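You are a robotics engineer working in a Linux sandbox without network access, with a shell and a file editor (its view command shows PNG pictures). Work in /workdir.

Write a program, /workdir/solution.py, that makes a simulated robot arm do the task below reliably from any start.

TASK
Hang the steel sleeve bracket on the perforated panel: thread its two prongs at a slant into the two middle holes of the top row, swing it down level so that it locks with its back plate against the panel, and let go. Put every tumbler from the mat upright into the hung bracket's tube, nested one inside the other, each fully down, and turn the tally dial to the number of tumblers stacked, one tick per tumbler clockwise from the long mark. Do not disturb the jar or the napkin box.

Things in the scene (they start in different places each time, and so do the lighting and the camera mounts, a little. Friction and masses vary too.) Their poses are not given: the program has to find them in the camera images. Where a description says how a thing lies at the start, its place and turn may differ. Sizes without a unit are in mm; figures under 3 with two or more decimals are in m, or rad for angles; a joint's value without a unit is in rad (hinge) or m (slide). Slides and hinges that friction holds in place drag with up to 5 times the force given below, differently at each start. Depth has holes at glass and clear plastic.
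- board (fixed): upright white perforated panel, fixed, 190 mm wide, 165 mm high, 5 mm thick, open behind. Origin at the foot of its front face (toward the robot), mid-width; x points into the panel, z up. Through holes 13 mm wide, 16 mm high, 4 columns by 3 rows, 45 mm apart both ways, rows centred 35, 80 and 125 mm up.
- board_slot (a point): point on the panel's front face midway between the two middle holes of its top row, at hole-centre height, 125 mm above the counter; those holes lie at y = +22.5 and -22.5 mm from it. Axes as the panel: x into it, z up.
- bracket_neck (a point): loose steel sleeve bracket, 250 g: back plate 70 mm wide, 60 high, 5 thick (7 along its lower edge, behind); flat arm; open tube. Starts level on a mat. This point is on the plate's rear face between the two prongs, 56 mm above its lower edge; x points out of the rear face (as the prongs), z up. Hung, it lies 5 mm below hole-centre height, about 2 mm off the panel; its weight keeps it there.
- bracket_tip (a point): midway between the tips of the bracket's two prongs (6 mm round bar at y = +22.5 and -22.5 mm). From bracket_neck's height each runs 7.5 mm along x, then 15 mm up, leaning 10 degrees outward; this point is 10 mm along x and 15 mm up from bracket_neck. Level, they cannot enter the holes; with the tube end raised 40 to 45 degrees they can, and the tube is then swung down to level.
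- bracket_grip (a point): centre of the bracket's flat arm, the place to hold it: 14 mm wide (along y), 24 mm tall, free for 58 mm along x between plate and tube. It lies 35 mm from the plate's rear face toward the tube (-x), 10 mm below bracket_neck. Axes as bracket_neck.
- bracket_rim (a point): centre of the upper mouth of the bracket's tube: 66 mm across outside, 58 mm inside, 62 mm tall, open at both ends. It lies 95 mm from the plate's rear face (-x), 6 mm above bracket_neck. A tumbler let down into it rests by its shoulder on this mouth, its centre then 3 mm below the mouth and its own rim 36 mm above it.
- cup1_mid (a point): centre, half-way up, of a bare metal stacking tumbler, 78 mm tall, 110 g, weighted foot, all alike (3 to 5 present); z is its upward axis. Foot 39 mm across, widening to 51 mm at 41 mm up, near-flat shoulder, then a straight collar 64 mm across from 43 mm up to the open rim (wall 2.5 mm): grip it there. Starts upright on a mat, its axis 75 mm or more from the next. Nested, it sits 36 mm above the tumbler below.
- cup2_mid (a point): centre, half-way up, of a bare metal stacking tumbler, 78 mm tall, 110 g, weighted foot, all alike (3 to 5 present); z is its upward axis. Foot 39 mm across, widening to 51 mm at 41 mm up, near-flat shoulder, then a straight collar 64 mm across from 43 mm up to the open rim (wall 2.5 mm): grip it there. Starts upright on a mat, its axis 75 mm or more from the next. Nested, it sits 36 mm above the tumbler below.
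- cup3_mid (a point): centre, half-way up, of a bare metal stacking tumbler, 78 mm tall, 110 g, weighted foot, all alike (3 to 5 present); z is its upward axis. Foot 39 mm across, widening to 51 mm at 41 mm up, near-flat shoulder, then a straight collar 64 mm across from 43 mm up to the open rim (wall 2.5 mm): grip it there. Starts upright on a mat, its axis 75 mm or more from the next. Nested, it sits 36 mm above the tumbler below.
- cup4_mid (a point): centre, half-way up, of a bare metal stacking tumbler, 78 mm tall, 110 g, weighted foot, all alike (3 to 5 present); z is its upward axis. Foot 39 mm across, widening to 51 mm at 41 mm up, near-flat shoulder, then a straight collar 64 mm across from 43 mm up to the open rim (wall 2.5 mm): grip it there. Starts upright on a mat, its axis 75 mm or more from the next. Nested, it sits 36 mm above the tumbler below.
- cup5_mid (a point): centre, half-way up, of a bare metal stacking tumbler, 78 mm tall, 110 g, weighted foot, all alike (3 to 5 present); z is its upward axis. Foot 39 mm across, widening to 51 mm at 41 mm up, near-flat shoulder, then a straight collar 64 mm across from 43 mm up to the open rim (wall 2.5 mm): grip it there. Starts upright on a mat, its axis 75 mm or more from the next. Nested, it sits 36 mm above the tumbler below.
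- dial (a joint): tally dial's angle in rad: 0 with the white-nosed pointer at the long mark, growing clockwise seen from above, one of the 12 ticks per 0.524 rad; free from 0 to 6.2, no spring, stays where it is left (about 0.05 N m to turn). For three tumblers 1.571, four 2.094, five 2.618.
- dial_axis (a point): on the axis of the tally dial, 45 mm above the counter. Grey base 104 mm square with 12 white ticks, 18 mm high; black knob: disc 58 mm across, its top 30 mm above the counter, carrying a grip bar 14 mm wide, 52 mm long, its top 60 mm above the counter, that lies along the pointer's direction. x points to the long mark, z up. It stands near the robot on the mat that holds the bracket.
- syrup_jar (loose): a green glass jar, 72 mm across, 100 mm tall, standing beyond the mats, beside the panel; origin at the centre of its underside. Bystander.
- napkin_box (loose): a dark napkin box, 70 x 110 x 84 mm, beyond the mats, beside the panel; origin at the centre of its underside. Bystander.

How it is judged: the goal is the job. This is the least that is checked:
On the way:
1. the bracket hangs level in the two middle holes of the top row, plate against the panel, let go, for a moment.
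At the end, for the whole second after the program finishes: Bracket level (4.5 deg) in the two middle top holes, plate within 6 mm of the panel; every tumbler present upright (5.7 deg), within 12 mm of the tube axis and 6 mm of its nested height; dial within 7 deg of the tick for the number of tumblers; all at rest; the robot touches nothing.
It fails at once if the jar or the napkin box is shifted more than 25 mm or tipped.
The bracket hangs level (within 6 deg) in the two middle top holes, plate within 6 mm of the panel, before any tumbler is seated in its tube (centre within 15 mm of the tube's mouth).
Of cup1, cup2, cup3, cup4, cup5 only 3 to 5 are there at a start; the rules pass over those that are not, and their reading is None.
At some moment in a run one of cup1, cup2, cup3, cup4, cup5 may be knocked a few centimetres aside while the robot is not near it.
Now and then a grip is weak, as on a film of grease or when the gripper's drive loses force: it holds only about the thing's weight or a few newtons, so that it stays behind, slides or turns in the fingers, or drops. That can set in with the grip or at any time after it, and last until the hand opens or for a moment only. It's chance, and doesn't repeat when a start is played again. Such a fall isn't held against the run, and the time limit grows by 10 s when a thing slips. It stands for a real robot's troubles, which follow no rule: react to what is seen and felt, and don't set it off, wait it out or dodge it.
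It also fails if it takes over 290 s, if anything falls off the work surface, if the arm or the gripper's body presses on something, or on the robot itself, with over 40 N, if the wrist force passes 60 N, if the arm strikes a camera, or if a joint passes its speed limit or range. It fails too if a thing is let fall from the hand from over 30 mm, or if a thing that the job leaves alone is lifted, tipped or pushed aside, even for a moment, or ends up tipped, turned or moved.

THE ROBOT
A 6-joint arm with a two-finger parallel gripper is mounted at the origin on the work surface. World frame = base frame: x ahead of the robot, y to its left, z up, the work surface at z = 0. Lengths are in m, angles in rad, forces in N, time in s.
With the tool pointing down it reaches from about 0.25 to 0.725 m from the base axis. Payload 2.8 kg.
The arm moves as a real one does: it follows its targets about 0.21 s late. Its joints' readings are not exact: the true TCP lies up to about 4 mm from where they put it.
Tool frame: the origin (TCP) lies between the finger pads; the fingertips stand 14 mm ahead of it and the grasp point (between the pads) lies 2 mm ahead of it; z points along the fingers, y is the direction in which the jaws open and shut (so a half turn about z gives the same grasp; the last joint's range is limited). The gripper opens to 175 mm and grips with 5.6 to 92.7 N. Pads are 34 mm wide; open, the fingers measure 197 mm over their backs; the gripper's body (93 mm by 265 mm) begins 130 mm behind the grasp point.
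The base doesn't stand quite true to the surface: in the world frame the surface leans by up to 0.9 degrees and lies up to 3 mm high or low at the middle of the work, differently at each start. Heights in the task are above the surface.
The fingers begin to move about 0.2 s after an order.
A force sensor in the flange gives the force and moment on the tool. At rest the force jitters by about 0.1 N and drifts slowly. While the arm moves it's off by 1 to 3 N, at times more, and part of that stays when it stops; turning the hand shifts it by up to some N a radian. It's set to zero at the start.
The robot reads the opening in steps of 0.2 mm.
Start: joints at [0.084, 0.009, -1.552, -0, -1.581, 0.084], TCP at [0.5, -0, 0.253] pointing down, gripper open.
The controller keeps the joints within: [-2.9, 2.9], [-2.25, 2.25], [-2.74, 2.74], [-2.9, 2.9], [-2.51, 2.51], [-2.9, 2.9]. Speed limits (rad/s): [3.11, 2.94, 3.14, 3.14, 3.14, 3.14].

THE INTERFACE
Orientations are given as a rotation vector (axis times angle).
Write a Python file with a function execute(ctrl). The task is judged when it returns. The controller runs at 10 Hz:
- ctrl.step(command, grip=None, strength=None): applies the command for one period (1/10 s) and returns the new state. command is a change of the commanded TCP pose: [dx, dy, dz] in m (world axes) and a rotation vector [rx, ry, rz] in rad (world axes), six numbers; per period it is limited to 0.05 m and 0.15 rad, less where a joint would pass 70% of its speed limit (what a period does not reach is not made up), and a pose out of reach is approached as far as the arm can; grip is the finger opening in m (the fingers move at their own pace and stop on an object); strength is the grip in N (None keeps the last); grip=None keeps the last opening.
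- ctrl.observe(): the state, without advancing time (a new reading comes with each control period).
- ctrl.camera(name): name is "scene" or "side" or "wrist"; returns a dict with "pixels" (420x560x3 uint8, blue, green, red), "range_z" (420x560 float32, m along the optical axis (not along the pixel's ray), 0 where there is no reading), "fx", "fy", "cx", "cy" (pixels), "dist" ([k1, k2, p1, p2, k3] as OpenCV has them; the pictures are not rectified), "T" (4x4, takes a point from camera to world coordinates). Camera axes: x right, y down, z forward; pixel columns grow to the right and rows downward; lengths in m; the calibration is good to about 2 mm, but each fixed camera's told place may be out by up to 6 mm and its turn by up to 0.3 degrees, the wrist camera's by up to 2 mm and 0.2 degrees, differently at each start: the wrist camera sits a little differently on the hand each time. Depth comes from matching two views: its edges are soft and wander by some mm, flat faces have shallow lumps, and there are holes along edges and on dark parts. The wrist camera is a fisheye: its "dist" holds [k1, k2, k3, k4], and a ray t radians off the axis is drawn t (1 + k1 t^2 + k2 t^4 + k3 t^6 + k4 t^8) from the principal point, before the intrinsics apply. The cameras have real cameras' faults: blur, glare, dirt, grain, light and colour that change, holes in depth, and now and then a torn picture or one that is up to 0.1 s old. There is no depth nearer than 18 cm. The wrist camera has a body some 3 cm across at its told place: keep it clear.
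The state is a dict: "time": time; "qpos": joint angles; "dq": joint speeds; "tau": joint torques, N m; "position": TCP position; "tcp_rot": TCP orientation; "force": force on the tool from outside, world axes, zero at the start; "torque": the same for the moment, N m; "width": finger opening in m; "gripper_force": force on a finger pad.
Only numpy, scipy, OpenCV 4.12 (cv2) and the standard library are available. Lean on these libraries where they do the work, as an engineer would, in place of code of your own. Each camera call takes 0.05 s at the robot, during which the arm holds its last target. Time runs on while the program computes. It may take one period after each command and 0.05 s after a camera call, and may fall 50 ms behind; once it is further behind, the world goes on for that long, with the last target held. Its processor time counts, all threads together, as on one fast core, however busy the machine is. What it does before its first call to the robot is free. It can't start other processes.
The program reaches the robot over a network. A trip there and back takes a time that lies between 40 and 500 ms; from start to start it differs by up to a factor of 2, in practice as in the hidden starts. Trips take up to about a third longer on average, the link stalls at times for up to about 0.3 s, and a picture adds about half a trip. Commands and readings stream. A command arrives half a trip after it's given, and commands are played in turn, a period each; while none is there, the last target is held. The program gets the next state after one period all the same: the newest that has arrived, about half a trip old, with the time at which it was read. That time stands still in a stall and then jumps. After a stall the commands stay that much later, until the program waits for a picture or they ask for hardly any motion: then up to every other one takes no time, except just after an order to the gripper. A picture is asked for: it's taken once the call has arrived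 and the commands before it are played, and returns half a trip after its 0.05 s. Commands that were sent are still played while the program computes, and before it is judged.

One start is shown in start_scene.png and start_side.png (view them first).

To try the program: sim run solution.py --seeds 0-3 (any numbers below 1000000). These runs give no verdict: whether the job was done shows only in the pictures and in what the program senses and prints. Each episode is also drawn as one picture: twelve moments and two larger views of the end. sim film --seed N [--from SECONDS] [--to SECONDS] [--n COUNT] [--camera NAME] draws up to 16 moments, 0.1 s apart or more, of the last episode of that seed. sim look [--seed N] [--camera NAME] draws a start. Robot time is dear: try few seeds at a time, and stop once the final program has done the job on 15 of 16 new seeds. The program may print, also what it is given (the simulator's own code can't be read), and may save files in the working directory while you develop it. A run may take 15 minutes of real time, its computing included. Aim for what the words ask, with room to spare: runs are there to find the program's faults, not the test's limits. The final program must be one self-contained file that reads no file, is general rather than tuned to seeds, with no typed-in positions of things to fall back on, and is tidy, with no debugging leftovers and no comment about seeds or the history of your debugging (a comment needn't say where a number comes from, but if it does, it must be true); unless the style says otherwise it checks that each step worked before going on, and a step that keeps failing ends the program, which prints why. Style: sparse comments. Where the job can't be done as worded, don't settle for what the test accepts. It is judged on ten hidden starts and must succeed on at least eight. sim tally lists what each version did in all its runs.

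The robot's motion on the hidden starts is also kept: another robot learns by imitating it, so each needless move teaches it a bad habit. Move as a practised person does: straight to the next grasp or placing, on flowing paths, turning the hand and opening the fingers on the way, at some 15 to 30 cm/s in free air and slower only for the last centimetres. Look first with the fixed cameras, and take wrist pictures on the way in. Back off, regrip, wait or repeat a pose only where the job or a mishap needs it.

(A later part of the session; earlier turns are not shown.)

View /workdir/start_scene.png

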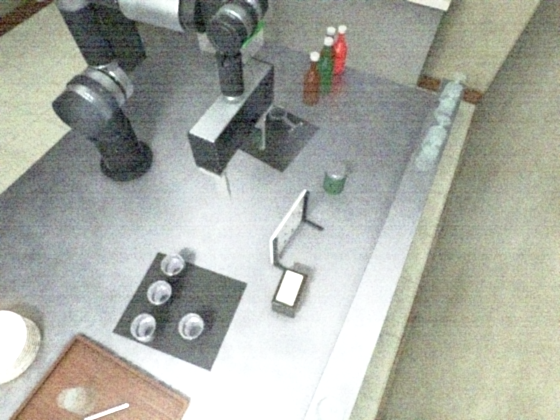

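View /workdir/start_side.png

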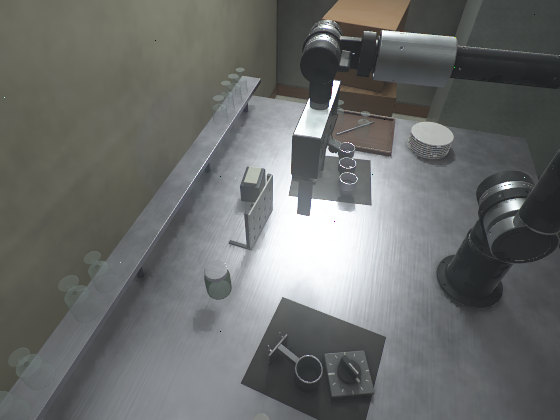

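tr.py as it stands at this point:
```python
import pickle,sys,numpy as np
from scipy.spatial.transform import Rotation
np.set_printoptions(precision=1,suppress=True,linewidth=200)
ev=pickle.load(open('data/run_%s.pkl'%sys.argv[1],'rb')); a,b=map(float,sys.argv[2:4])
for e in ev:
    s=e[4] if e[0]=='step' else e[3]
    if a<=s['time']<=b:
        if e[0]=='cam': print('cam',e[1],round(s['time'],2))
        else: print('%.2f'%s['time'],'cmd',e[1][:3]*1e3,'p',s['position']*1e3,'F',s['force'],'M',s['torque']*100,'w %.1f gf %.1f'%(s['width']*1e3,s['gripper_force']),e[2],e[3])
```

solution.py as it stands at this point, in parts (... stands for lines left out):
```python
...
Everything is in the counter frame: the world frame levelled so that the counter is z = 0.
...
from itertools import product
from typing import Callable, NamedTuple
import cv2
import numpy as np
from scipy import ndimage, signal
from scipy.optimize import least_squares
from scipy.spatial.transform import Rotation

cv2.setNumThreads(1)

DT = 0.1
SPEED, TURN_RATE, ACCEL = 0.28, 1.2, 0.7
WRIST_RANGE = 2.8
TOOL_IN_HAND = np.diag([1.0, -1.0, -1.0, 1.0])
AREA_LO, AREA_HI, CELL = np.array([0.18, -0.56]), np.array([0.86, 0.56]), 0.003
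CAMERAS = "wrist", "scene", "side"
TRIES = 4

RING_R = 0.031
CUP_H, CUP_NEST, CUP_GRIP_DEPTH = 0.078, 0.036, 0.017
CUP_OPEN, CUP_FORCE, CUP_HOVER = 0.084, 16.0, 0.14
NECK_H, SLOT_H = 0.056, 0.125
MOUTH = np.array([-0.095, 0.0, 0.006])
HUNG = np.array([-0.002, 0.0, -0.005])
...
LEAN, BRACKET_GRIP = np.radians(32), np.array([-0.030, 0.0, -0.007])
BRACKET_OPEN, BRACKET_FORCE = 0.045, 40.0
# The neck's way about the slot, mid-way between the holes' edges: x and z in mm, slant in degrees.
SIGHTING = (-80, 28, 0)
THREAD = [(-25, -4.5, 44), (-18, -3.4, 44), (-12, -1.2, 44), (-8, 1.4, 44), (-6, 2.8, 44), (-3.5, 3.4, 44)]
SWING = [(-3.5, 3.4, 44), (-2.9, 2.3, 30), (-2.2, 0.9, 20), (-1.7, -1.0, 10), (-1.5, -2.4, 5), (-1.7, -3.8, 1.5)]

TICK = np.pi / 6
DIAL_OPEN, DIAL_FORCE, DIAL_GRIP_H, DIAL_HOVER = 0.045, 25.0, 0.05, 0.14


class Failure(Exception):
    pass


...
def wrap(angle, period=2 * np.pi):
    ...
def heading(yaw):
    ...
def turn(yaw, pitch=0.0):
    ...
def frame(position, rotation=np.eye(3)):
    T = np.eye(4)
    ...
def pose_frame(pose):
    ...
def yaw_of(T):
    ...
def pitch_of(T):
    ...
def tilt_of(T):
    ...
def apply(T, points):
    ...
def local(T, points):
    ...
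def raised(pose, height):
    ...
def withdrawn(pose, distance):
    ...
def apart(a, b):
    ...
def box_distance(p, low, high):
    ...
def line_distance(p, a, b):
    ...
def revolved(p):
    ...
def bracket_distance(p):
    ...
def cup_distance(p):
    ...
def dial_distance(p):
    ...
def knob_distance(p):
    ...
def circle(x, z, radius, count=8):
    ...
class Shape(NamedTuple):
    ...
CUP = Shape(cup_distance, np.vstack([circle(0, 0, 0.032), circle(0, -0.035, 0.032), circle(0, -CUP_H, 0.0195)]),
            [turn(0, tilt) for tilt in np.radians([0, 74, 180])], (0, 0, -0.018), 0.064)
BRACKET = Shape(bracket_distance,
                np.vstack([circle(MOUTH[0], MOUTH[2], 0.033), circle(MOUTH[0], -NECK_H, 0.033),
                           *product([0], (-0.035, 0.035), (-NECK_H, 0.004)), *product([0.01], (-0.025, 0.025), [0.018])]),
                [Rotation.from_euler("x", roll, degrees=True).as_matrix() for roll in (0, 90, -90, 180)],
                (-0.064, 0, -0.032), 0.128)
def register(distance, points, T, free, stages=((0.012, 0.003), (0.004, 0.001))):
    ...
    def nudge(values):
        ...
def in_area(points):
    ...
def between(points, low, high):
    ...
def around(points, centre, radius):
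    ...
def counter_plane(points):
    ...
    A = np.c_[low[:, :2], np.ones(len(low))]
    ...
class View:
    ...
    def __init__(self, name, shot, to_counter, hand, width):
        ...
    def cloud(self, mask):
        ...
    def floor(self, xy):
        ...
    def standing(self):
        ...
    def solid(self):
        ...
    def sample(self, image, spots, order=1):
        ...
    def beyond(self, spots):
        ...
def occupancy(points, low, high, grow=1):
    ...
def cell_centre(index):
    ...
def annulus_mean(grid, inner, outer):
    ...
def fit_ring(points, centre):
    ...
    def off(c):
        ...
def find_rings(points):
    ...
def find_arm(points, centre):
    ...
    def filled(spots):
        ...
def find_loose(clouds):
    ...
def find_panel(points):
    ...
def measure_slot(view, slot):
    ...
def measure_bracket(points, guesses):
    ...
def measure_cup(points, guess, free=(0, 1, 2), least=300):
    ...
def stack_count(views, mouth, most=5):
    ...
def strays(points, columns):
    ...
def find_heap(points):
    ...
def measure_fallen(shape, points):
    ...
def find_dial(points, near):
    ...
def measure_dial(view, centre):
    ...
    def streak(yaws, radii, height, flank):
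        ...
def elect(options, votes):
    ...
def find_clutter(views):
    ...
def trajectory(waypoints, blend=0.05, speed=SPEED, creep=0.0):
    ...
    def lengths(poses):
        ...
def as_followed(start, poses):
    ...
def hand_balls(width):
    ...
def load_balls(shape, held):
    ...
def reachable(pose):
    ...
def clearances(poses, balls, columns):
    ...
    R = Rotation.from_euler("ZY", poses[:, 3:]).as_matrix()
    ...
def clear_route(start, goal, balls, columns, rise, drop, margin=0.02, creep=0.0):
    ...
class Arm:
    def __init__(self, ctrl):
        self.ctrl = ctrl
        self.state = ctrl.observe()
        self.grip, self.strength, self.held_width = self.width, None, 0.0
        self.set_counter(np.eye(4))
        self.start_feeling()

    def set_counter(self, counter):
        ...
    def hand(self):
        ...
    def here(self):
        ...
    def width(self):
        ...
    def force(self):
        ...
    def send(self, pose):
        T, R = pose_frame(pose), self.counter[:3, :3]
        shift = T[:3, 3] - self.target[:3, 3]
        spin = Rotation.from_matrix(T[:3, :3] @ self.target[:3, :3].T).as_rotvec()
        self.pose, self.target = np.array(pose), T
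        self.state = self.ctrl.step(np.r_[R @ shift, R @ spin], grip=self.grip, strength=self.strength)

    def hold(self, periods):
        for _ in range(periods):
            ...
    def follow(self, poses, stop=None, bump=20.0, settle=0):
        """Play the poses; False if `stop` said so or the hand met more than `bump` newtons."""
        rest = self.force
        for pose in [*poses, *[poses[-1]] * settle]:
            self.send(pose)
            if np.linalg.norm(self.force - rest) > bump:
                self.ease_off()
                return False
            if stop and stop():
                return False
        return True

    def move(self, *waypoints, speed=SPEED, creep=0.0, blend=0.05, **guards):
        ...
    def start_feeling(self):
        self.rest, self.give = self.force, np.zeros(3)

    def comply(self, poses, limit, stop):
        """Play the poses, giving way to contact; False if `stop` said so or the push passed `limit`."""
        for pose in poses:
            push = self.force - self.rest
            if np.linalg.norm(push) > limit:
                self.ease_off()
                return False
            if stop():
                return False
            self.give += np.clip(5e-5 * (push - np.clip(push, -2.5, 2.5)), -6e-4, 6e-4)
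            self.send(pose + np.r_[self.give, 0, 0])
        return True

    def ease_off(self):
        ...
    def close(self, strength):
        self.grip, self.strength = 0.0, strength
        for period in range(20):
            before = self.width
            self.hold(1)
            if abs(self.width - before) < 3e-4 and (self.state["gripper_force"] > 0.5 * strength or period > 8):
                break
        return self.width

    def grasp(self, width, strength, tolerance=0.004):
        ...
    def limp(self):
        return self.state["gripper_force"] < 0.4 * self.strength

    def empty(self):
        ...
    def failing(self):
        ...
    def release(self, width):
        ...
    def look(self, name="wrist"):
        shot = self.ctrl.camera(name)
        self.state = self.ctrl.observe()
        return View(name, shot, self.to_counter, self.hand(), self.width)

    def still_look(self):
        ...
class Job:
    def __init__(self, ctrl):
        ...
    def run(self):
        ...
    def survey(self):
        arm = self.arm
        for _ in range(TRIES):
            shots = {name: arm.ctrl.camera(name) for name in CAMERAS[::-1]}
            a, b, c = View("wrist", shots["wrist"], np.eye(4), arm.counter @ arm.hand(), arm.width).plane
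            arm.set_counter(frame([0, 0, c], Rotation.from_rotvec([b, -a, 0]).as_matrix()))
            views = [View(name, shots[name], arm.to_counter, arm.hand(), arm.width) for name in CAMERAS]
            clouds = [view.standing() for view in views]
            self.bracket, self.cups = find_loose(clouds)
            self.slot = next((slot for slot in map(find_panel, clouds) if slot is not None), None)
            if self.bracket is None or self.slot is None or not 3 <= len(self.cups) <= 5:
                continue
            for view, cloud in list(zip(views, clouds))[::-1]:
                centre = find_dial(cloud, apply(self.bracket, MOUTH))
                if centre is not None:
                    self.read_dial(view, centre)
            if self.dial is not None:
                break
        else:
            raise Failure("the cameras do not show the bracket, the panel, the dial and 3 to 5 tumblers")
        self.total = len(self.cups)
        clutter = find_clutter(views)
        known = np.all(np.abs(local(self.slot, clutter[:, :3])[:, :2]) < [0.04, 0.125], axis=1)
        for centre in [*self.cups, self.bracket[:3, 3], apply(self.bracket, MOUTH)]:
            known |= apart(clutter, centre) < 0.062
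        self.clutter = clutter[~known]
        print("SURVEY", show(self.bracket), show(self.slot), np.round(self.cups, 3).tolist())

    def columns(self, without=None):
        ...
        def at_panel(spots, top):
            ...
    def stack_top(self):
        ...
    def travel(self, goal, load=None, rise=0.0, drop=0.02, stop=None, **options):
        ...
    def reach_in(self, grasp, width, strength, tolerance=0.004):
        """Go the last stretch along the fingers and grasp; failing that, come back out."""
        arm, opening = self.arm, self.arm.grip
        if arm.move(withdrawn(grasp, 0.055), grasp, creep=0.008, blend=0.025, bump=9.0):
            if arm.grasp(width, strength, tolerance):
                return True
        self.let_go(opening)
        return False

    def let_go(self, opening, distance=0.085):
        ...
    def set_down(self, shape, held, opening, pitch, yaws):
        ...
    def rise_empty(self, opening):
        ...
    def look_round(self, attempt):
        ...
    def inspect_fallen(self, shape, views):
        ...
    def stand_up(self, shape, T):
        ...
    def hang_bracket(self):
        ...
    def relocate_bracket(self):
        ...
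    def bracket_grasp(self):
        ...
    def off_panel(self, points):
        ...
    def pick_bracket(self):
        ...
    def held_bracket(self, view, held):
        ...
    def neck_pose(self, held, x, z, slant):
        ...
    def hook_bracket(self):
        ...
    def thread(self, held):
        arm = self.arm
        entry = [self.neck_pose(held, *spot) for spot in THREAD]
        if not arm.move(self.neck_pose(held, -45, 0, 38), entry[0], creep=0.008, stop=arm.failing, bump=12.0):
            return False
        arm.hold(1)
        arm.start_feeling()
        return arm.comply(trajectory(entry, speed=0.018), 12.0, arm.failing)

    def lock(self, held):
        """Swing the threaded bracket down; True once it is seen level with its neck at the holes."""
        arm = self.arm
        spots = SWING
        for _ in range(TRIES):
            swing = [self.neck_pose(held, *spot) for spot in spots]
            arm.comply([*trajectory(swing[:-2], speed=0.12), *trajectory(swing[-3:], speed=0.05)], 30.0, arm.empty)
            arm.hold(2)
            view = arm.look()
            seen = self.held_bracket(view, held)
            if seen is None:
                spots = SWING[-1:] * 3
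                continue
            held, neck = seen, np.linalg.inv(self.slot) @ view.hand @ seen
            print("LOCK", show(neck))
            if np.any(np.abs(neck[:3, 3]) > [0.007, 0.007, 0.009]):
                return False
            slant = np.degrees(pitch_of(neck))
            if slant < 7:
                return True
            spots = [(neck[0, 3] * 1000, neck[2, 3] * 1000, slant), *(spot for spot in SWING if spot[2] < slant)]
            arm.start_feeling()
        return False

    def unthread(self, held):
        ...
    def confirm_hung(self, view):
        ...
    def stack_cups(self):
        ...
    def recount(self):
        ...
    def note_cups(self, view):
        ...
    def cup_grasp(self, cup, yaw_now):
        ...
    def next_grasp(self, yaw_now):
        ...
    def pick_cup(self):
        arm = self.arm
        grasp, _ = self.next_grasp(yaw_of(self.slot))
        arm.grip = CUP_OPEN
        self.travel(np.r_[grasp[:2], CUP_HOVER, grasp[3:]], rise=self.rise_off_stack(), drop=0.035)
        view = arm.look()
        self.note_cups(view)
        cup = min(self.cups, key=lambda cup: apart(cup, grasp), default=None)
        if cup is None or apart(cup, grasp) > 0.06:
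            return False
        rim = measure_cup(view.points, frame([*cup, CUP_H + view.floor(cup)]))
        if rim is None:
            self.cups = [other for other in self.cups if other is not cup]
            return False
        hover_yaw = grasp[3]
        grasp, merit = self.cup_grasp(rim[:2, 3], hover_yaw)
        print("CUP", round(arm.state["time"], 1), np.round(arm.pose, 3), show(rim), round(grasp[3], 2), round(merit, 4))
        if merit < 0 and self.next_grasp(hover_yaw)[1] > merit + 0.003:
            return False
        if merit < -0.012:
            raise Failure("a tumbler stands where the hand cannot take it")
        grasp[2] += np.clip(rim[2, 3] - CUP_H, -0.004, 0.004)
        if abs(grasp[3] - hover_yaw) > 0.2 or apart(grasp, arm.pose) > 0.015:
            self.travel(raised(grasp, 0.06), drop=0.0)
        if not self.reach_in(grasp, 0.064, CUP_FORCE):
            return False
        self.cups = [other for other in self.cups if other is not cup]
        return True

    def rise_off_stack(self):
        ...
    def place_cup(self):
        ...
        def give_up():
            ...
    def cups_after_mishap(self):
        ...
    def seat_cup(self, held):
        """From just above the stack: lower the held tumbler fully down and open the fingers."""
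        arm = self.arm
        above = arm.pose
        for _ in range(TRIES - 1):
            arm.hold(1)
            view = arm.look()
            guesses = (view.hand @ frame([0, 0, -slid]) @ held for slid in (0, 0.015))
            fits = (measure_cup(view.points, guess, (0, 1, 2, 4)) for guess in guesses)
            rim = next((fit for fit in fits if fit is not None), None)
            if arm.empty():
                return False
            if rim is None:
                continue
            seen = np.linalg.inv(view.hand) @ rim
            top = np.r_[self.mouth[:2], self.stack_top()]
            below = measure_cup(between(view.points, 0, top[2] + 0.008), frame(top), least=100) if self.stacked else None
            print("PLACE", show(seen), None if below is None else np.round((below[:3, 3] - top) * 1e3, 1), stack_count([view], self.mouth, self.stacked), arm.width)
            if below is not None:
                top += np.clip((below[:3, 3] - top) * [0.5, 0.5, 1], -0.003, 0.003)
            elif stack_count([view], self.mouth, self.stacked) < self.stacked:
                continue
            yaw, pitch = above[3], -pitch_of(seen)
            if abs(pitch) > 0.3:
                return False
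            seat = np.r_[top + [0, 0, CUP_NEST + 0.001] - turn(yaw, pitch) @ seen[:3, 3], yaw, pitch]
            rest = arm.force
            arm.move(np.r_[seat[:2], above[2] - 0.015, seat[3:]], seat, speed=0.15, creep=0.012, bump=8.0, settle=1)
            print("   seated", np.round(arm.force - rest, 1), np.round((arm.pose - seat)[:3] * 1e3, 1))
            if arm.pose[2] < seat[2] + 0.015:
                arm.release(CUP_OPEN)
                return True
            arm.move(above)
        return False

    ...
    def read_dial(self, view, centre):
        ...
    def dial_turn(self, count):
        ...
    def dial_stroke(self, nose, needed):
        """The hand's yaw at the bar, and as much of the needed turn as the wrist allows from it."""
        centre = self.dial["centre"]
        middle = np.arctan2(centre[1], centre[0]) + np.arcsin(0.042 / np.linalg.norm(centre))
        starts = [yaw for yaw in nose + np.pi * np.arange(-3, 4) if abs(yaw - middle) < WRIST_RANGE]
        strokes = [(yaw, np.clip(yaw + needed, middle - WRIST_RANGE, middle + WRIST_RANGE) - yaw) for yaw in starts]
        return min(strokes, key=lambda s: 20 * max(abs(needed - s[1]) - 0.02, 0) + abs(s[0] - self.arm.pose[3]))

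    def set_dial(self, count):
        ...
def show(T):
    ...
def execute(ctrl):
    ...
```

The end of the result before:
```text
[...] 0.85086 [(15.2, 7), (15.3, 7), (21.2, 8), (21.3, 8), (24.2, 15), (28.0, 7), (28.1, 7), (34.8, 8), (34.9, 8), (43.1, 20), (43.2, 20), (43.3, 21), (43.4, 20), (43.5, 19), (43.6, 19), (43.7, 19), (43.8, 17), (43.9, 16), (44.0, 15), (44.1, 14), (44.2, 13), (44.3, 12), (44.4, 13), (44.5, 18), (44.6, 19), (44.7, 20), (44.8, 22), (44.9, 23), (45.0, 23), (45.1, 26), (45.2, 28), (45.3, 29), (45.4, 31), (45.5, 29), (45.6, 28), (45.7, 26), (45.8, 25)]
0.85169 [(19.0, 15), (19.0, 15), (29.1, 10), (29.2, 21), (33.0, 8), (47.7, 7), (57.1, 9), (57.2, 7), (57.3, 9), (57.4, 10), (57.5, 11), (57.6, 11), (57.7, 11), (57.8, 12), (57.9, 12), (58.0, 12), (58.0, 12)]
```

```bash
cd /workdir; python3 tr.py 0.83547 24.3 25.9 | cut -c1-130; echo;  python3 tr.py 0.85169 28.5 29.6 | cut -c1-130; echo; python3 tr.py 0.85086 41.6 44 | cut -c1-130; python3 - <<'E'
import pickle,numpy as np
for k in ('0.83547','0.85086','0.85169'):
    ev=pickle.load(open('data/run_%s.pkl'%k,'rb'))
    print([(round(e[4]['time'],1),round(e[4]['gripper_force'],1)) for e in ev if e[0]=='step' and e[2]==0 and e[4]['gripper_force']>0 and abs(e[4]['gripper_force']/e[3]-1)>.08])
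E
```

```text
cam wrist 24.32
24.43 cmd [ 0.4  0.3 -4.8] p [536.8 -83.7 251.4] F [ 0.3 -0.5  0.1] M [-2.8 -1.2  0.1] w 64.7 gf 16.0 0.0 16.0
24.53 cmd [  0.7   0.5 -11.3] p [537.2 -83.5 250.3] F [-0.3 -0.1  0.3] M [-1.2  1.3  0. ] w 64.7 gf 16.0 0.0 16.0
24.63 cmd [  0.2   0.3 -14.5] p [537.8 -83.2 246.8] F [-0.2  0.5  0.4] M [-0.9  0.6  0.2] w 64.7 gf 16.0 0.0 16.0
24.73 cmd [  0.    0.2 -14.4] p [538.4 -82.8 238.4] F [-0.9 -0.3  0.3] M [-2.1 -1.4  0.7] w 64.7 gf 16.0 0.0 16.0
24.83 cmd [  0.    0.1 -10.4] p [538.5 -82.4 226. ] F [ 0.6  0.3 -0.9] M [-3.3 -4.2 -0. ] w 64.7 gf 16.0 0.0 16.0
24.93 cmd [ 0.   0.1 -5.3] p [538.3 -81.9 212.7] F [ 0.4  1.  -1.5] M [-0.5 -5.  -1.1] w 64.7 gf 16.0 0.0 16.0
25.03 cmd [ 0.   0.1 -4.8] p [538.  -81.7 201.5] F [ 0.5  0.1 -2.5] M [-2.7 -2.9 -0.1] w 64.7 gf 16.0 0.0 16.0
25.13 cmd [ 0.   0.1 -4. ] p [538.2 -81.6 193.8] F [ 0.4 -0.1 -1.3] M [-1.8 -3.9 -0.5] w 64.7 gf 16.0 0.0 16.0
25.23 cmd [0. 0. 0.] p [538.5 -81.5 188.6] F [ 0.5 -0.6 -0.8] M [-2.8 -2.4  0.3] w 64.7 gf 16.0 0.0 16.0
25.33 cmd [0. 0. 0.] p [538.3 -81.5 184.2] F [-3.4  0.8 12.5] M [10.6 85.6 -0. ] w 64.7 gf 16.0 0.084 16.0
25.43 cmd [0. 0. 0.] p [538.1 -81.4 183.6] F [-5.4  1.  22.1] M [ 18.6 161.1   0.4] w 64.7 gf 16.0 0.084 16.0
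25.52 cmd [0. 0. 0.] p [538.8 -81.5 182.7] F [ 0.5 -0.2 -1.7] M [-3.1 -2.   0.4] w 67.7 gf 0.0 0.084 16.0
25.63 cmd [0. 0. 0.] p [538.7 -81.5 180.8] F [ 0.2 -0.1  0.3] M [-2.5 -2.4 -0. ] w 81.7 gf 0.0 0.084 16.0
25.73 cmd [-0.  -0.1  4.9] p [538.5 -81.4 180.4] F [ 0.2 -0.   0.9] M [-1.7 -2.9 -0.5] w 83.6 gf 0.0 0.084 16.0
25.82 cmd [-0.  -0.1 11.4] p [538.5 -81.4 180.4] F [0.2 0.  0.6] M [-2.1 -3.9 -0.2] w 83.9 gf 0.0 0.084 16.0

28.52 cmd [ -0.    0.3 -13.8] p [455.7 -35.3 236.3] F [ 1.  -0.3 -1. ] M [-1.2 -5.2  0.8] w 62.2 gf 16.0 0.0 16.0
28.62 cmd [ 0.   0.1 -9.4] p [454.6 -34.  226.2] F [ 0.9 -0.3 -0.3] M [-2.  -7.4  0. ] w 62.2 gf 16.0 0.0 16.0
28.71 cmd [ 0.   0.1 -4.9] p [454.3 -33.3 214.7] F [ 1.6 -0.8 -1.4] M [ -0.9 -13.6   0.3] w 62.2 gf 16.0 0.0 16.0
28.82 cmd [ 0.   0.1 -4.7] p [453.6 -32.9 202.8] F [ 0.8  0.2 -1. ] M [ -3.7 -13.4   0.5] w 62.2 gf 16.0 0.0 16.0
28.92 cmd [ 0.   0.  -3.9] p [453.6 -32.7 195.4] F [-0.1  0.2 -1.6] M [ -4.4 -18.4  -0. ] w 62.2 gf 16.0 0.0 16.0
29.01 cmd [0. 0. 0.] p [453.9 -32.7 190.5] F [ 0.5 -1.   6.6] M [-16.4  -0.9   1.3] w 62.2 gf 16.0 0.0 16.0
29.12 cmd [0. 0. 0.] p [455.4 -32.8 187.3] F [ 2.2 -1.8  9.3] M [-20.3 -60.4   0.9] w 62.2 gf 16.0 0.084 16.0
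29.22 cmd [0. 0. 0.] p [456.2 -33.1 186. ] F [ 3.1 -2.8 20.3] M [-23.8 -56.6  -0.7] w 62.2 gf 16.0 0.084 16.0
29.32 cmd [0. 0. 0.] p [456.  -33.1 184.9] F [ 0.8 -1.2 -0.5] M [-13.8 -23.2  -0.7] w 65.2 gf 0.1 0.084 16.0
29.41 cmd [0. 0. 0.] p [454.2 -33.  182.6] F [-0.2 -0.5 -0.1] M [-2.1 -8.1 -0.5] w 80.0 gf 0.0 0.084 16.0
29.51 cmd [-0.  -0.1  4.8] p [453.8 -33.  181.8] F [-0.2 -0.5  0.8] M [ -2.1 -10.2  -0.2] w 83.5 gf 0.0 0.084 16.0

cam wrist 41.69
41.79 cmd [-0.  -2.8 -3.4] p [422.  297.9 145.3] F [-5.6  0.8  1.5] M [-2.1  1.5 -9. ] w 44.9 gf 0.0 0.045 16.0
41.88 cmd [-0.1 -6.4 -7.8] p [421.9 298.  144.5] F [-5.3  0.6  1.3] M [-0.2  0.2 -9.1] w 44.9 gf 0.0 0.045 16.0
41.98 cmd [ -0.2  -9.7 -12.4] p [421.2 297.4 141.6] F [-4.9  2.6  1.6] M [ 6.9  1.8 -8.4] w 44.9 gf 0.0 0.045 16.0
42.08 cmd [ -0.3  -8.7 -19.3] p [420.3 293.7 134.9] F [-6.   1.6  1.2] M [ 8.6  2.1 -8.3] w 44.9 gf 0.0 0.045 16.0
42.18 cmd [ -0.2  -2.3 -19. ] p [420.3 286.4 125.5] F [-5.5  1.5  1.8] M [  2.    1.4 -10.2] w 44.9 gf 0.0 0.045 16.0
42.28 cmd [ -0.2   0.  -13.5] p [420.7 278.2 111.8] F [-3.9  0.3  2.7] M [-6.7 -0.3 -8.7] w 44.9 gf 0.0 0.045 16.0
42.38 cmd [-0.1  0.  -7.7] p [420.8 272.7  96.7] F [-5.8  1.3  0.6] M [-6.7  1.5 -9. ] w 44.9 gf 0.0 0.045 16.0
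42.48 cmd [-0.1  0.  -4.6] p [420.6 270.1  81.9] F [-5.1  0.4 -0.2] M [-3.8  1.2 -9.3] w 44.9 gf 0.0 0.045 16.0
42.58 cmd [-0.   0.  -3.7] p [420.3 269.1  70. ] F [-6.   2.1  0.4] M [ -1.7   1.9 -10. ] w 44.9 gf 0.0 0.045 16.0
42.68 cmd [0. 0. 0.] p [420.3 268.8  62. ] F [-5.2  1.1  0.2] M [-0.9  0.8 -8.2] w 44.9 gf 0.0 0.0 25.0
42.78 cmd [0. 0. 0.] p [420.3 268.7  56.8] F [-5.1 -0.3 -0.1] M [-0.6  1.  -8.4] w 44.9 gf 0.0 0.0 25.0
42.89 cmd [0. 0. 0.] p [420.3 268.6  54.1] F [-6.1  1.2 -0.2] M [-0.8  0.8 -9.9] w 42.1 gf 0.0 0.0 25.0
42.98 cmd [0. 0. 0.] p [420.5 268.6  53.3] F [-5.5  1.4  0.3] M [ -0.1  -0.1 -10.2] w 23.6 gf 0.0 0.0 25.0
43.08 cmd [0. 0. 0.] p [418.9 268.7  53.1] F [-11.1   1.3  16.8] M [ -7.4 149.9   8.3] w 13.9 gf 25.0 0.0 25.0
43.18 cmd [0. 0. 0.] p [418.9 268.7  53.1] F [-10.9   1.2  16.4] M [ -2.3 158.5   7.5] w 13.9 gf 25.0 0.0 25.0
43.28 cmd [0. 0. 0.] p [419.  268.7  53.1] F [-11.8   0.9  16.9] M [-12.1 173.2   7.9] w 13.9 gf 25.0 0.0 25.0
43.39 cmd [0. 0. 0.] p [418.9 268.7  53.1] F [-11.3   0.4  16.9] M [-14.  171.8 -26.1] w 13.9 gf 25.0 0.0 25.0
43.48 cmd [0. 0. 0.] p [419.  268.7  53.1] F [-10.    0.7  16.5] M [-15.8 152.2 -24.5] w 13.9 gf 25.0 0.0 25.0
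43.58 cmd [0. 0. 0.] p [419.  268.7  53.1] F [-10.3  -0.4  16.3] M [-49.2 138.1 -25.7] w 13.9 gf 25.0 0.0 25.0
43.68 cmd [0. 0. 0.] p [419.1 268.8  53.1] F [-8.1 -3.  16.4] M [-89.3  93.8 -24.4] w 13.9 gf 25.0 0.0 25.0
43.78 cmd [ 0.  -0.1 -0. ] p [419.2 268.8  53.1] F [-7.6 -1.4 15.5] M [-85.8  79.5 -24.6] w 13.9 gf 25.0 0.0 25.0
43.88 cmd [ 0. -0. -0.] p [419.4 268.8  53.1] F [-6.9 -2.9 14.6] M [-84.   61.3 -24.7] w 13.9 gf 25.0 0.0 25.0
43.98 cmd [ 0.1 -0.1 -0. ] p [419.6 268.8  53.1] F [-5.7 -2.  13.5] M [-79.6  42.3 -24. ] w 13.9 gf 25.0 0.0 25.0
[(29.0, 5.5)]
[]
[(15.8, 13.4), (22.5, 8.5), (22.6, 7.4), (22.7, 7.4), (22.8, 7.4), (22.9, 7.4), (26.3, 7.2)]
```

```bash
cd /workdir; cat > ed.py <<'E'
def edit(pairs,f='solution.py'):
    s=open(f).read()
    for a,b in pairs:
        assert s.count(a)==1,(s.count(a),a)
        s=s.replace(a,b)
    open(f,'w').write(s)
E
python3 - <<'E'
from ed import edit
edit([
("WRIST_RANGE = 2.8\n","WRIST_RANGE = 2.84\n"),
("self.grip, self.strength, self.held_width = self.width, None, 0.0","self.grip, self.strength = self.width, CUP_FORCE\n        self.held_width, self.weak_readings, self.mount = 0.0, 0, None"),
("""grip=self.grip, strength=self.strength)
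""","""grip=self.grip, strength=self.strength)
        weak = self.state["gripper_force"] < 0.75 * self.strength
        self.weak_readings = self.weak_readings + 1 if weak else 0
"""),
("""        return self.state["gripper_force"] < 0.4 * self.strength""","""        return self.weak_readings > 1"""),
("""(self.state["gripper_force"] > 0.5 * strength or period > 8)""","""(not self.weak_readings or period > 8)"""),
("""        rest = self.force
        for pose in [*poses, *[poses[-1]] * settle]:
            self.send(pose)
            if np.linalg.norm(self.force - rest) > bump:
""","""        rest, angles = self.force, self.pose[3:]
        for pose in [*poses, *[poses[-1]] * settle]:
            self.send(pose)
            # The force reading shifts as the hand turns.
            if np.linalg.norm(self.force - rest) > bump + 6 * min(np.linalg.norm(pose[3:] - angles), 2):
"""),
("""        self.rest, self.give = self.force, np.zeros(3)

    def comply(self, poses, limit, stop):
        \"\"\"Play the poses, giving way to contact; False if `stop` said so or the push passed `limit`.\"\"\"
        for pose in poses:
            push = self.force - self.rest
""","""        self.rest, self.rest_torque, self.give = self.force, self.state["torque"], np.zeros(3)

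    def comply(self, poses, limit, stop, spinning=False):
        \"\"\"Play the poses, giving way to contact; False if `stop` said so or the push passed `limit`.\"\"\"
        for pose in poses:
            push = self.force - self.rest
            if spinning:
                # About an upright tool the moments stay true while the sideways force readings shift.
                moment = self.state["torque"] - self.rest_torque
                push[:2] = -moment[1] / SENSOR_LEVER, moment[0] / SENSOR_LEVER
"""),
("np.clip(5e-5 * (push","np.clip([5e-5, 5e-5, 3e-5] * (push"),
("WRIST_RANGE = 2.84\n","WRIST_RANGE, SENSOR_LEVER = 2.84, 0.27\n"),
("""        return View(name, shot, self.to_counter, self.hand(), self.width)
""","""        return self.view(name, shot)

    def view(self, name, shot):
        hand = self.hand()
        if name == "wrist":
            # The camera's own pose says where the hand was at the moment of the picture.
            camera = self.to_counter @ shot["T"]
            if self.mount is None:
                self.mount = np.linalg.inv(camera) @ hand
            hand = camera @ self.mount
        return View(name, shot, self.to_counter, hand, self.width)
"""),
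("""            a, b, c = View("wrist", shots["wrist"], np.eye(4), arm.counter @ arm.hand(), arm.width).plane
            arm.set_counter(frame([0, 0, c], Rotation.from_rotvec([b, -a, 0]).as_matrix()))
            views = [View(name, shots[name], arm.to_counter, arm.hand(), arm.width) for name in CAMERAS]
""","""            a, b, c = arm.view("wrist", shots["wrist"]).plane
            arm.set_counter(arm.counter @ frame([0, 0, c], Rotation.from_rotvec([b, -a, 0]).as_matrix()))
            views = [arm.view(name, shots[name]) for name in CAMERAS]
"""),
("CUP_NEST + 0.001]","CUP_NEST + 0.002]"),
("""        if arm.move(withdrawn(grasp, 0.055), grasp, creep=0.008, blend=0.025, bump=9.0):
""","""        if arm.move(withdrawn(grasp, 0.055), grasp, creep=0.008, blend=0.025, bump=9.0):
            arm.start_feeling()
"""),
("""                arm.start_feeling()
                arm.comply(trajectory([grasp, grasp + [0, 0, 0, stroke, 0]]), 30.0, lambda: arm.width > 0.02)
                arm.hold(1)
                self.nose_votes = [(nose + arm.pose[3] - yaw, 10.0)]
""","""                turning = trajectory([grasp, grasp + [0, 0, 0, stroke, 0]])
                arm.comply([*turning, turning[-1]], 35.0, lambda: arm.width > 0.02, spinning=True)
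                self.nose_votes = [(nose + wrap(yaw - nose, np.pi) + arm.pose[3] - yaw, 10.0)]
"""),
("""        starts = [yaw for yaw in nose + np.pi * np.arange(-3, 4) if abs(yaw - middle) < WRIST_RANGE]
        strokes = [(yaw, np.clip(yaw + needed, middle - WRIST_RANGE, middle + WRIST_RANGE) - yaw) for yaw in starts]
        return min(strokes, key=lambda s: 20 * max(abs(needed - s[1]) - 0.02, 0) + abs(s[0] - self.arm.pose[3]))
""","""        options = []
        for bar in nose + np.pi * np.arange(-3, 4):
            start, end = np.clip([bar, bar + needed], middle - WRIST_RANGE, middle + WRIST_RANGE)
            # Pads that start a little ahead of the bar bring it along as they close.
            if 0 <= (start - bar) * np.sign(needed) < 0.4:
                short = max(abs(bar + needed - end) - 0.02, 0)
                options.append((20 * short + abs(start - self.arm.pose[3]), start, end - start))
        return min(options)[1:]
"""),
("DIAL_HOVER = 0.045, 25.0,","DIAL_HOVER = 0.048, 20.0,"),
("""rise=self.rise_off_stack(), drop=0.035)
        view""","""rise=self.rise_off_stack(),
                    drop=min(0.035, apart(grasp, arm.pose)))
        view"""),
])
E
cat > inj.py <<'E'

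# ---- development fault injection ----
_execute0 = execute
class _Inj:
    def __init__(s,c,plan): s.c=c; s.plan=dict(plan); s.n=0; s.prev=1; s.k=0; s.Unreachable=c.Unreachable; s.w=0; s.left=0
    def observe(s): return s.c.observe()
    def camera(s,n): return s.c.camera(n)
    def step(s,cmd,grip=None,strength=None):
        if grip==0 and s.prev>0: s.n+=1; s.k=0
        s.prev=grip; s.k+=1
        if grip==0 and s.plan.get(s.n)==s.k: s.left=3; s.w=s.c.observe()['width']+.006; print('INJECT',s.n,s.c.observe()['time'],s.c.observe()['position'])
        if s.left>0:
            s.left-=1
            if grip==0: grip=s.w
        return s.c.step(cmd,grip=grip,strength=strength)
def execute(ctrl): _execute0(_Inj(ctrl,PLAN))
E
(cat solution.py; echo "PLAN={1:15,4:13}"; cat inj.py logw.py) > dev.py; sim run dev.py --seeds 6-7
```

```text
seed 6: ran (10.9 s, 0.58 s of it while the program computed)
  peaks (forces smoothed over 0.04 s; joint_speed as a share of its limit): {'wrist_N': 20.44, 'joint_speed': 0.57}
  printed:
    DIAL [0.4232 0.1967] [85.  78.9] [ 0. -1.  0. 31.] [57. -5.]
    DIAL [0.4233 0.1913] [ 85.5 -95.6] [ 0. -1. -3. 15.] [-3.  5.]
    SURVEY [603.4, 247.4, 56.0, 24.0, 0.0, 0.0] [591.3, 45.9, 125.0, 0.8, 0.0, 0.0] [[0.522, -0.12], [0.585, -0.288], [0.562, -0.21]]
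    INJECT 1 4.7167 [0.57610302 0.23543848 0.14419158]
    HELD None 0.0 False
    HUNG None
    stopped: the hand met something on its way
    log 0.84828
seed 7: stopped at 39.23 s: the force at the wrist passed 60 N (39.23 s, 0.73 s of it while the program computed)
  peaks (forces smoothed over 0.04 s; joint_speed as a share of its limit): {'wrist_N': 61.58, 'joint_speed': 0.47}
  printed:
    DIAL [0.3813 0.2803] [  9.5 148.1] [ 77.   4. -19.   3.] [120.  -5.]
    SURVEY [549.1, 377.0, 56.0, 12.0, 0.0, 0.0] [630.7, 46.4, 125.0, -8.4, 0.0, 0.0] [[0.502, -0.246], [0.629, -0.294], [0.502, -0.35]]
    INJECT 1 5.1 [0.52143867 0.33597749 0.13839331]
    HELD None 0.0 False
    HUNG None
    HELD [28.6, 1.2, -11.3, 0.2, 32.0, 0.6] 39.9925822019577 False
    SLOT [625.4, 45.6, 124.4, -7.5, 0.0, 0.0]
    LOCK [-1.9, -1.5, -3.4, -0.2, 2.4, -0.2]
    HUNG [-1.7, -0.8, -4.7, 0.1, 0.1, -0.0]
    CUP 19.1 [ 0.502 -0.246  0.14  -0.132  0.   ] [501.1, -248.6, 79.2, 0.0, 0.0, 0.0] -0.13 0.012
    PLACE [-0.5, 1.0, 15.8, 0.0, -0.2, -0.0] None 0 0.06396
       seated [ 0.1 -0.2 -0.7] [0. 0. 0.]
    CUP 26.1 [ 0.627 -0.296  0.14  -0.132  0.   ] [627.9, -297.6, 78.8, 0.0, 0.0, 0.0] -0.13 0.012
    INJECT 4 28.15 [ 0.62485923 -0.29205769  0.11975074]
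    CUP 31.2 [ 0.502 -0.351  0.14  -0.132  0.   ] [500.9, -353.4, 79.3, 0.0, 0.0, 0.0] -0.13 0.012
    PLACE [-0.5, 0.8, 15.1, 0.0, -0.1, -0.0] [-1.6 -1.3 -1.8] 1 0.062244
       seated [-0.8  0.3 -0.3] [0. 0. 0.]
    CUP 38.5 [ 0.686 -0.208  0.14   0.043  0.   ] [686.3, -209.1, 78.2, 0.0, 0.0, 0.0] 0.04 -0.0108
seed 6 drawn, picture: /workdir/pics/film_15_6.png
seed 7 drawn, picture: /workdir/pics/film_15_7.png
2 run
```

View /workdir/pics/film_15_6.png

View /workdir/pics/film_15_7.png

```bash
cd /workdir; python3 tr.py 0.84828 7.5 11 | cut -c1-130; ls -t data | head -3
```

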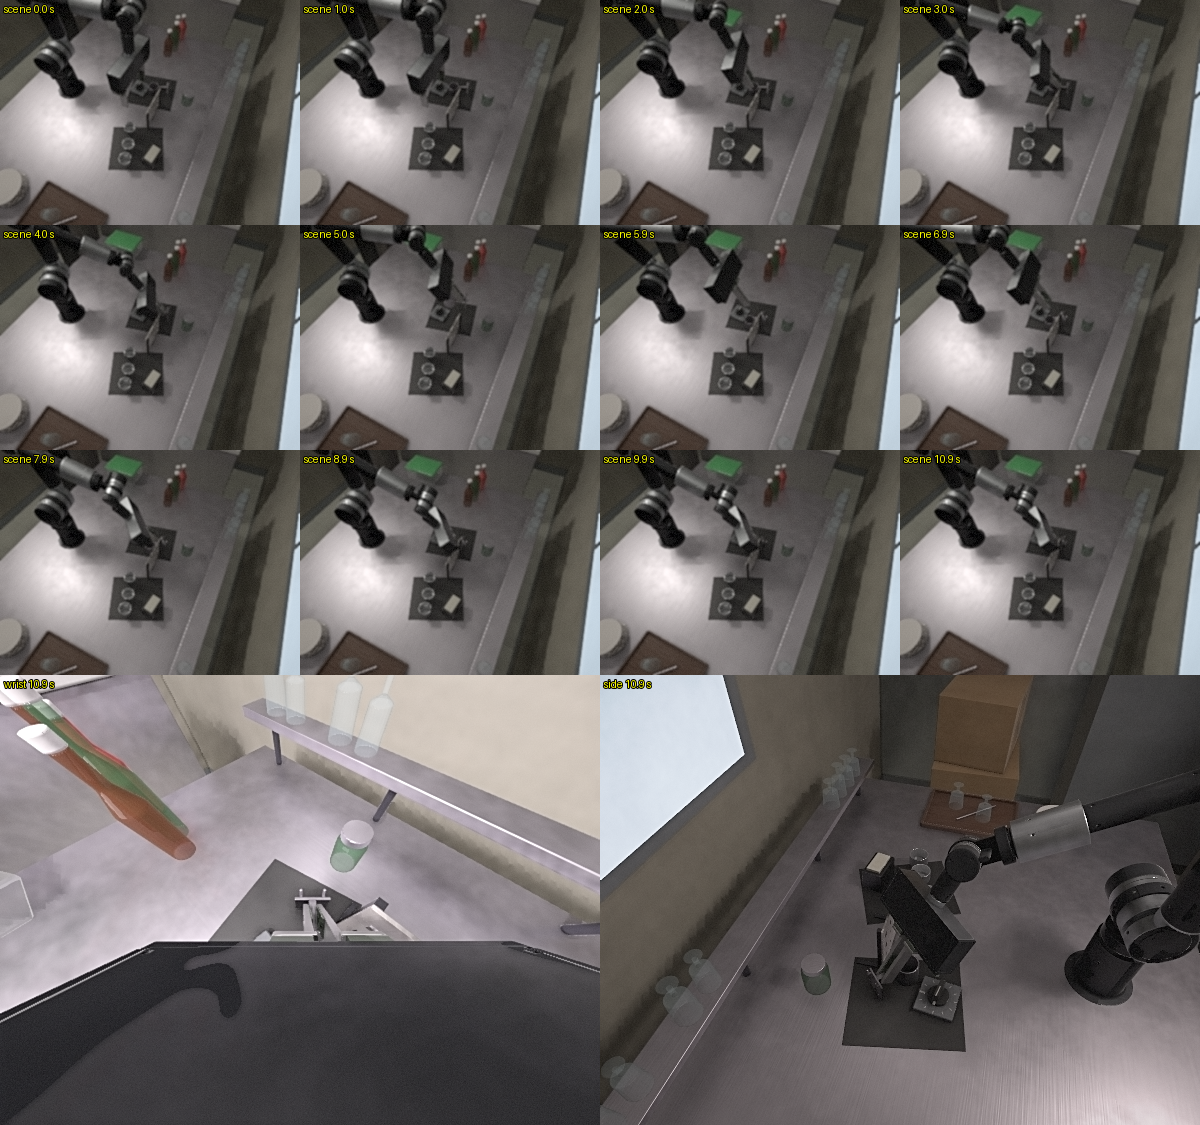

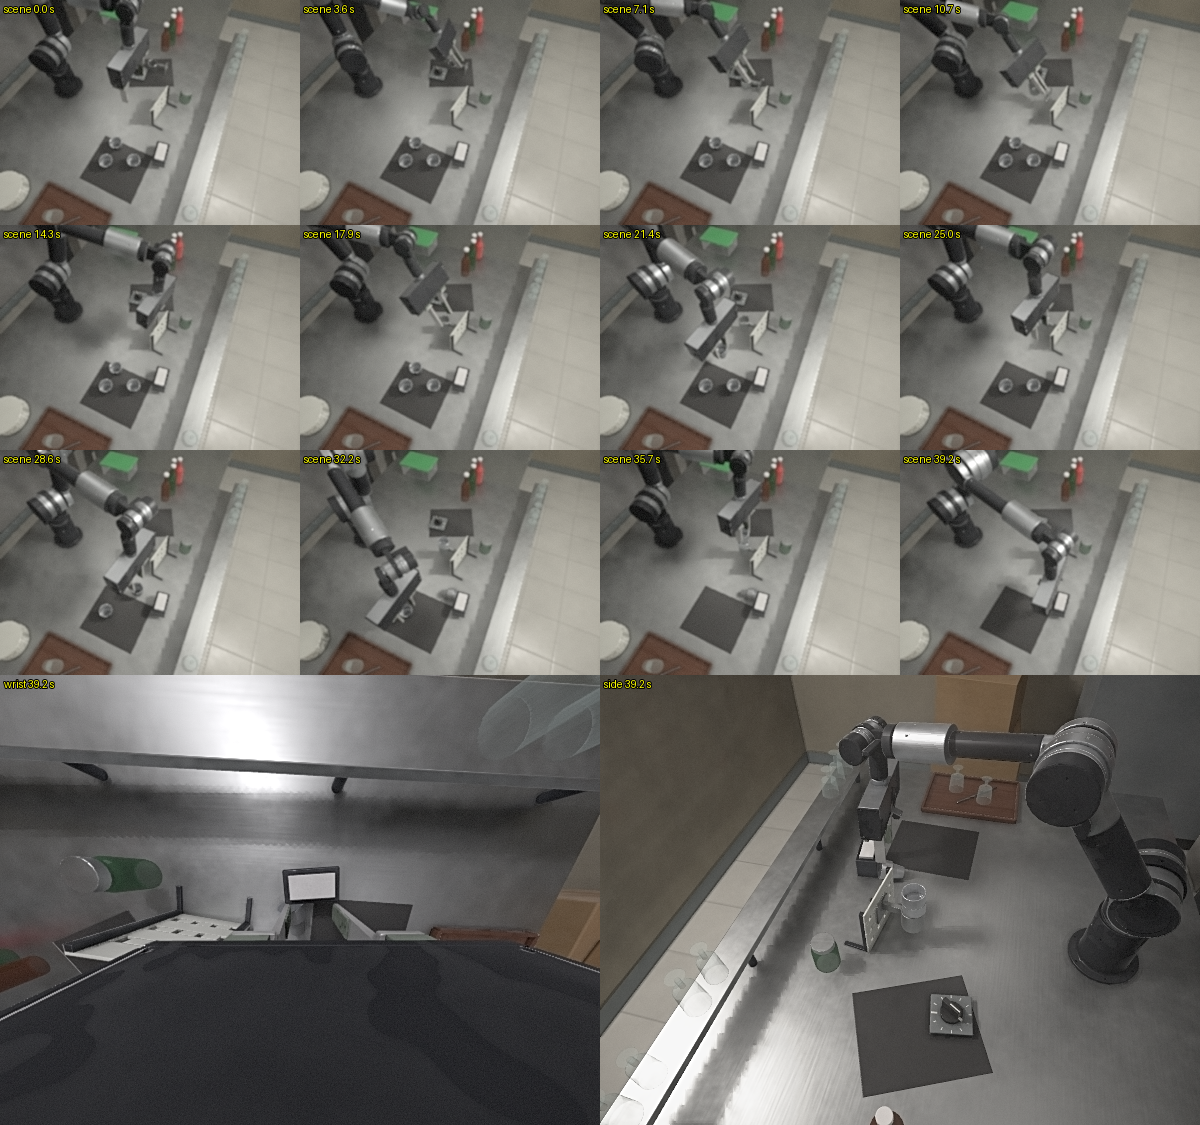

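```text
7.53 cmd [0. 0. 0.] p [532.5 158.4 142.1] F [-2.4 -0.5 -1.3] M [-83.9  89.9  -3.3] w 44.9 gf 0.0 0.045 40.0
cam wrist 7.68
7.83 cmd [ 1.9  0.1 -4.2] p [535.3 162.  131. ] F [-2.3  0.8  1. ] M [-75.9  83.   -3.1] w 44.9 gf 0.0 0.045 40.0
7.92 cmd [ 4.3  0.4 -9.7] p [535.4 162.2 129.6] F [-2.5  0.2  1.9] M [-78.   82.4  -3.1] w 44.9 gf 0.0 0.045 40.0
8.03 cmd [  6.6   2.9 -14.9] p [536.7 162.2 126.5] F [-3.2  0.2  1.9] M [-73.9  82.9  -2.7] w 44.9 gf 0.0 0.045 40.0
8.13 cmd [  7.5   6.3 -17.2] p [539.9 162.1 117.9] F [-3.7 -0.   2.7] M [-73.7  83.2  -4.9] w 44.9 gf 0.0 0.045 40.0
8.23 cmd [  5.4   5.3 -12.2] p [544.1 162.7 104.4] F [-2.1 -0.4  1. ] M [-81.8  83.6  -3.9] w 44.9 gf 0.0 0.045 40.0
8.33 cmd [ 3.1  3.1 -7.1] p [549.9 166.4  89.2] F [-3.2  0.2  2.3] M [-79.6  82.6  -6. ] w 44.9 gf 0.0 0.045 40.0
8.43 cmd [ 1.8  1.7 -4. ] p [554.8 171.   75.3] F [-2.   1.2  0.9] M [-78.2  81.4  -4.4] w 44.9 gf 0.0 0.045 40.0
8.53 cmd [ 1.4  1.4 -3.3] p [558.6 174.9  65.3] F [-3.1  0.7  0.7] M [-80.2  84.5  -4.7] w 44.9 gf 0.0 0.045 40.0
8.63 cmd [0. 0. 0.] p [562.2 178.3  60.2] F [-2.7  0.4  0.6] M [-74.3  82.5  -4. ] w 44.9 gf 0.0 0.0 40.0
8.73 cmd [0. 0. 0.] p [564.7 180.8  57.3] F [-2.4  0.5  1.7] M [-76.7  80.2  -4.9] w 44.9 gf 0.0 0.0 40.0
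8.82 cmd [0. 0. 0.] p [565.8 181.9  56.1] F [-9.9 -1.9  7.9] M [-147.5   81.1  -77.9] w 42.1 gf 0.0 0.0 40.0
8.93 cmd [0. 0. 0.] p [566.3 182.3  56.1] F [-18.6  -3.7  14.3] M [-202.8  108.  -149.7] w 19.7 gf 0.0 0.0 40.0
9.03 cmd [0. 0. 0.] p [567.1 182.5  56.5] F [-15.5  -1.6  13.9] M [-216.6   72.7 -111.9] w 13.9 gf 40.0 0.0 40.0
9.13 cmd [0. 0. 0.] p [567.2 182.5  56.5] F [-16.8  -1.7  14.7] M [-225.1   73.2 -117.1] w 13.9 gf 40.0 0.0 40.0
9.23 cmd [ 0.  -0.   4.5] p [567.2 182.5  56.5] F [-17.2  -1.7  15.1] M [-227.2   74.1 -120.7] w 13.9 gf 40.0 0.0 40.0
9.33 cmd [ 0.1 -0.1 10.5] p [567.2 182.5  56.6] F [-16.6  -1.8  12.9] M [-213.3   94.1 -114.3] w 13.9 gf 40.0 0.0 40.0
9.43 cmd [ 0.2 -0.1 16.5] p [567.4 182.9  57.2] F [-1.7  0.1 -2.7] M [-100.9  103.8   -4.4] w 13.9 gf 40.0 0.0 40.0
9.52 cmd [ -0.1  -0.  -28.2] p [566.1 182.9  61.2] F [-3.1 -0.2 -3.6] M [-109.8  118.2   -2.2] w 13.9 gf 40.0 0.0 40.0
run_0.84828.pkl
run_0.85169.pkl
run_0.83547.pkl
```

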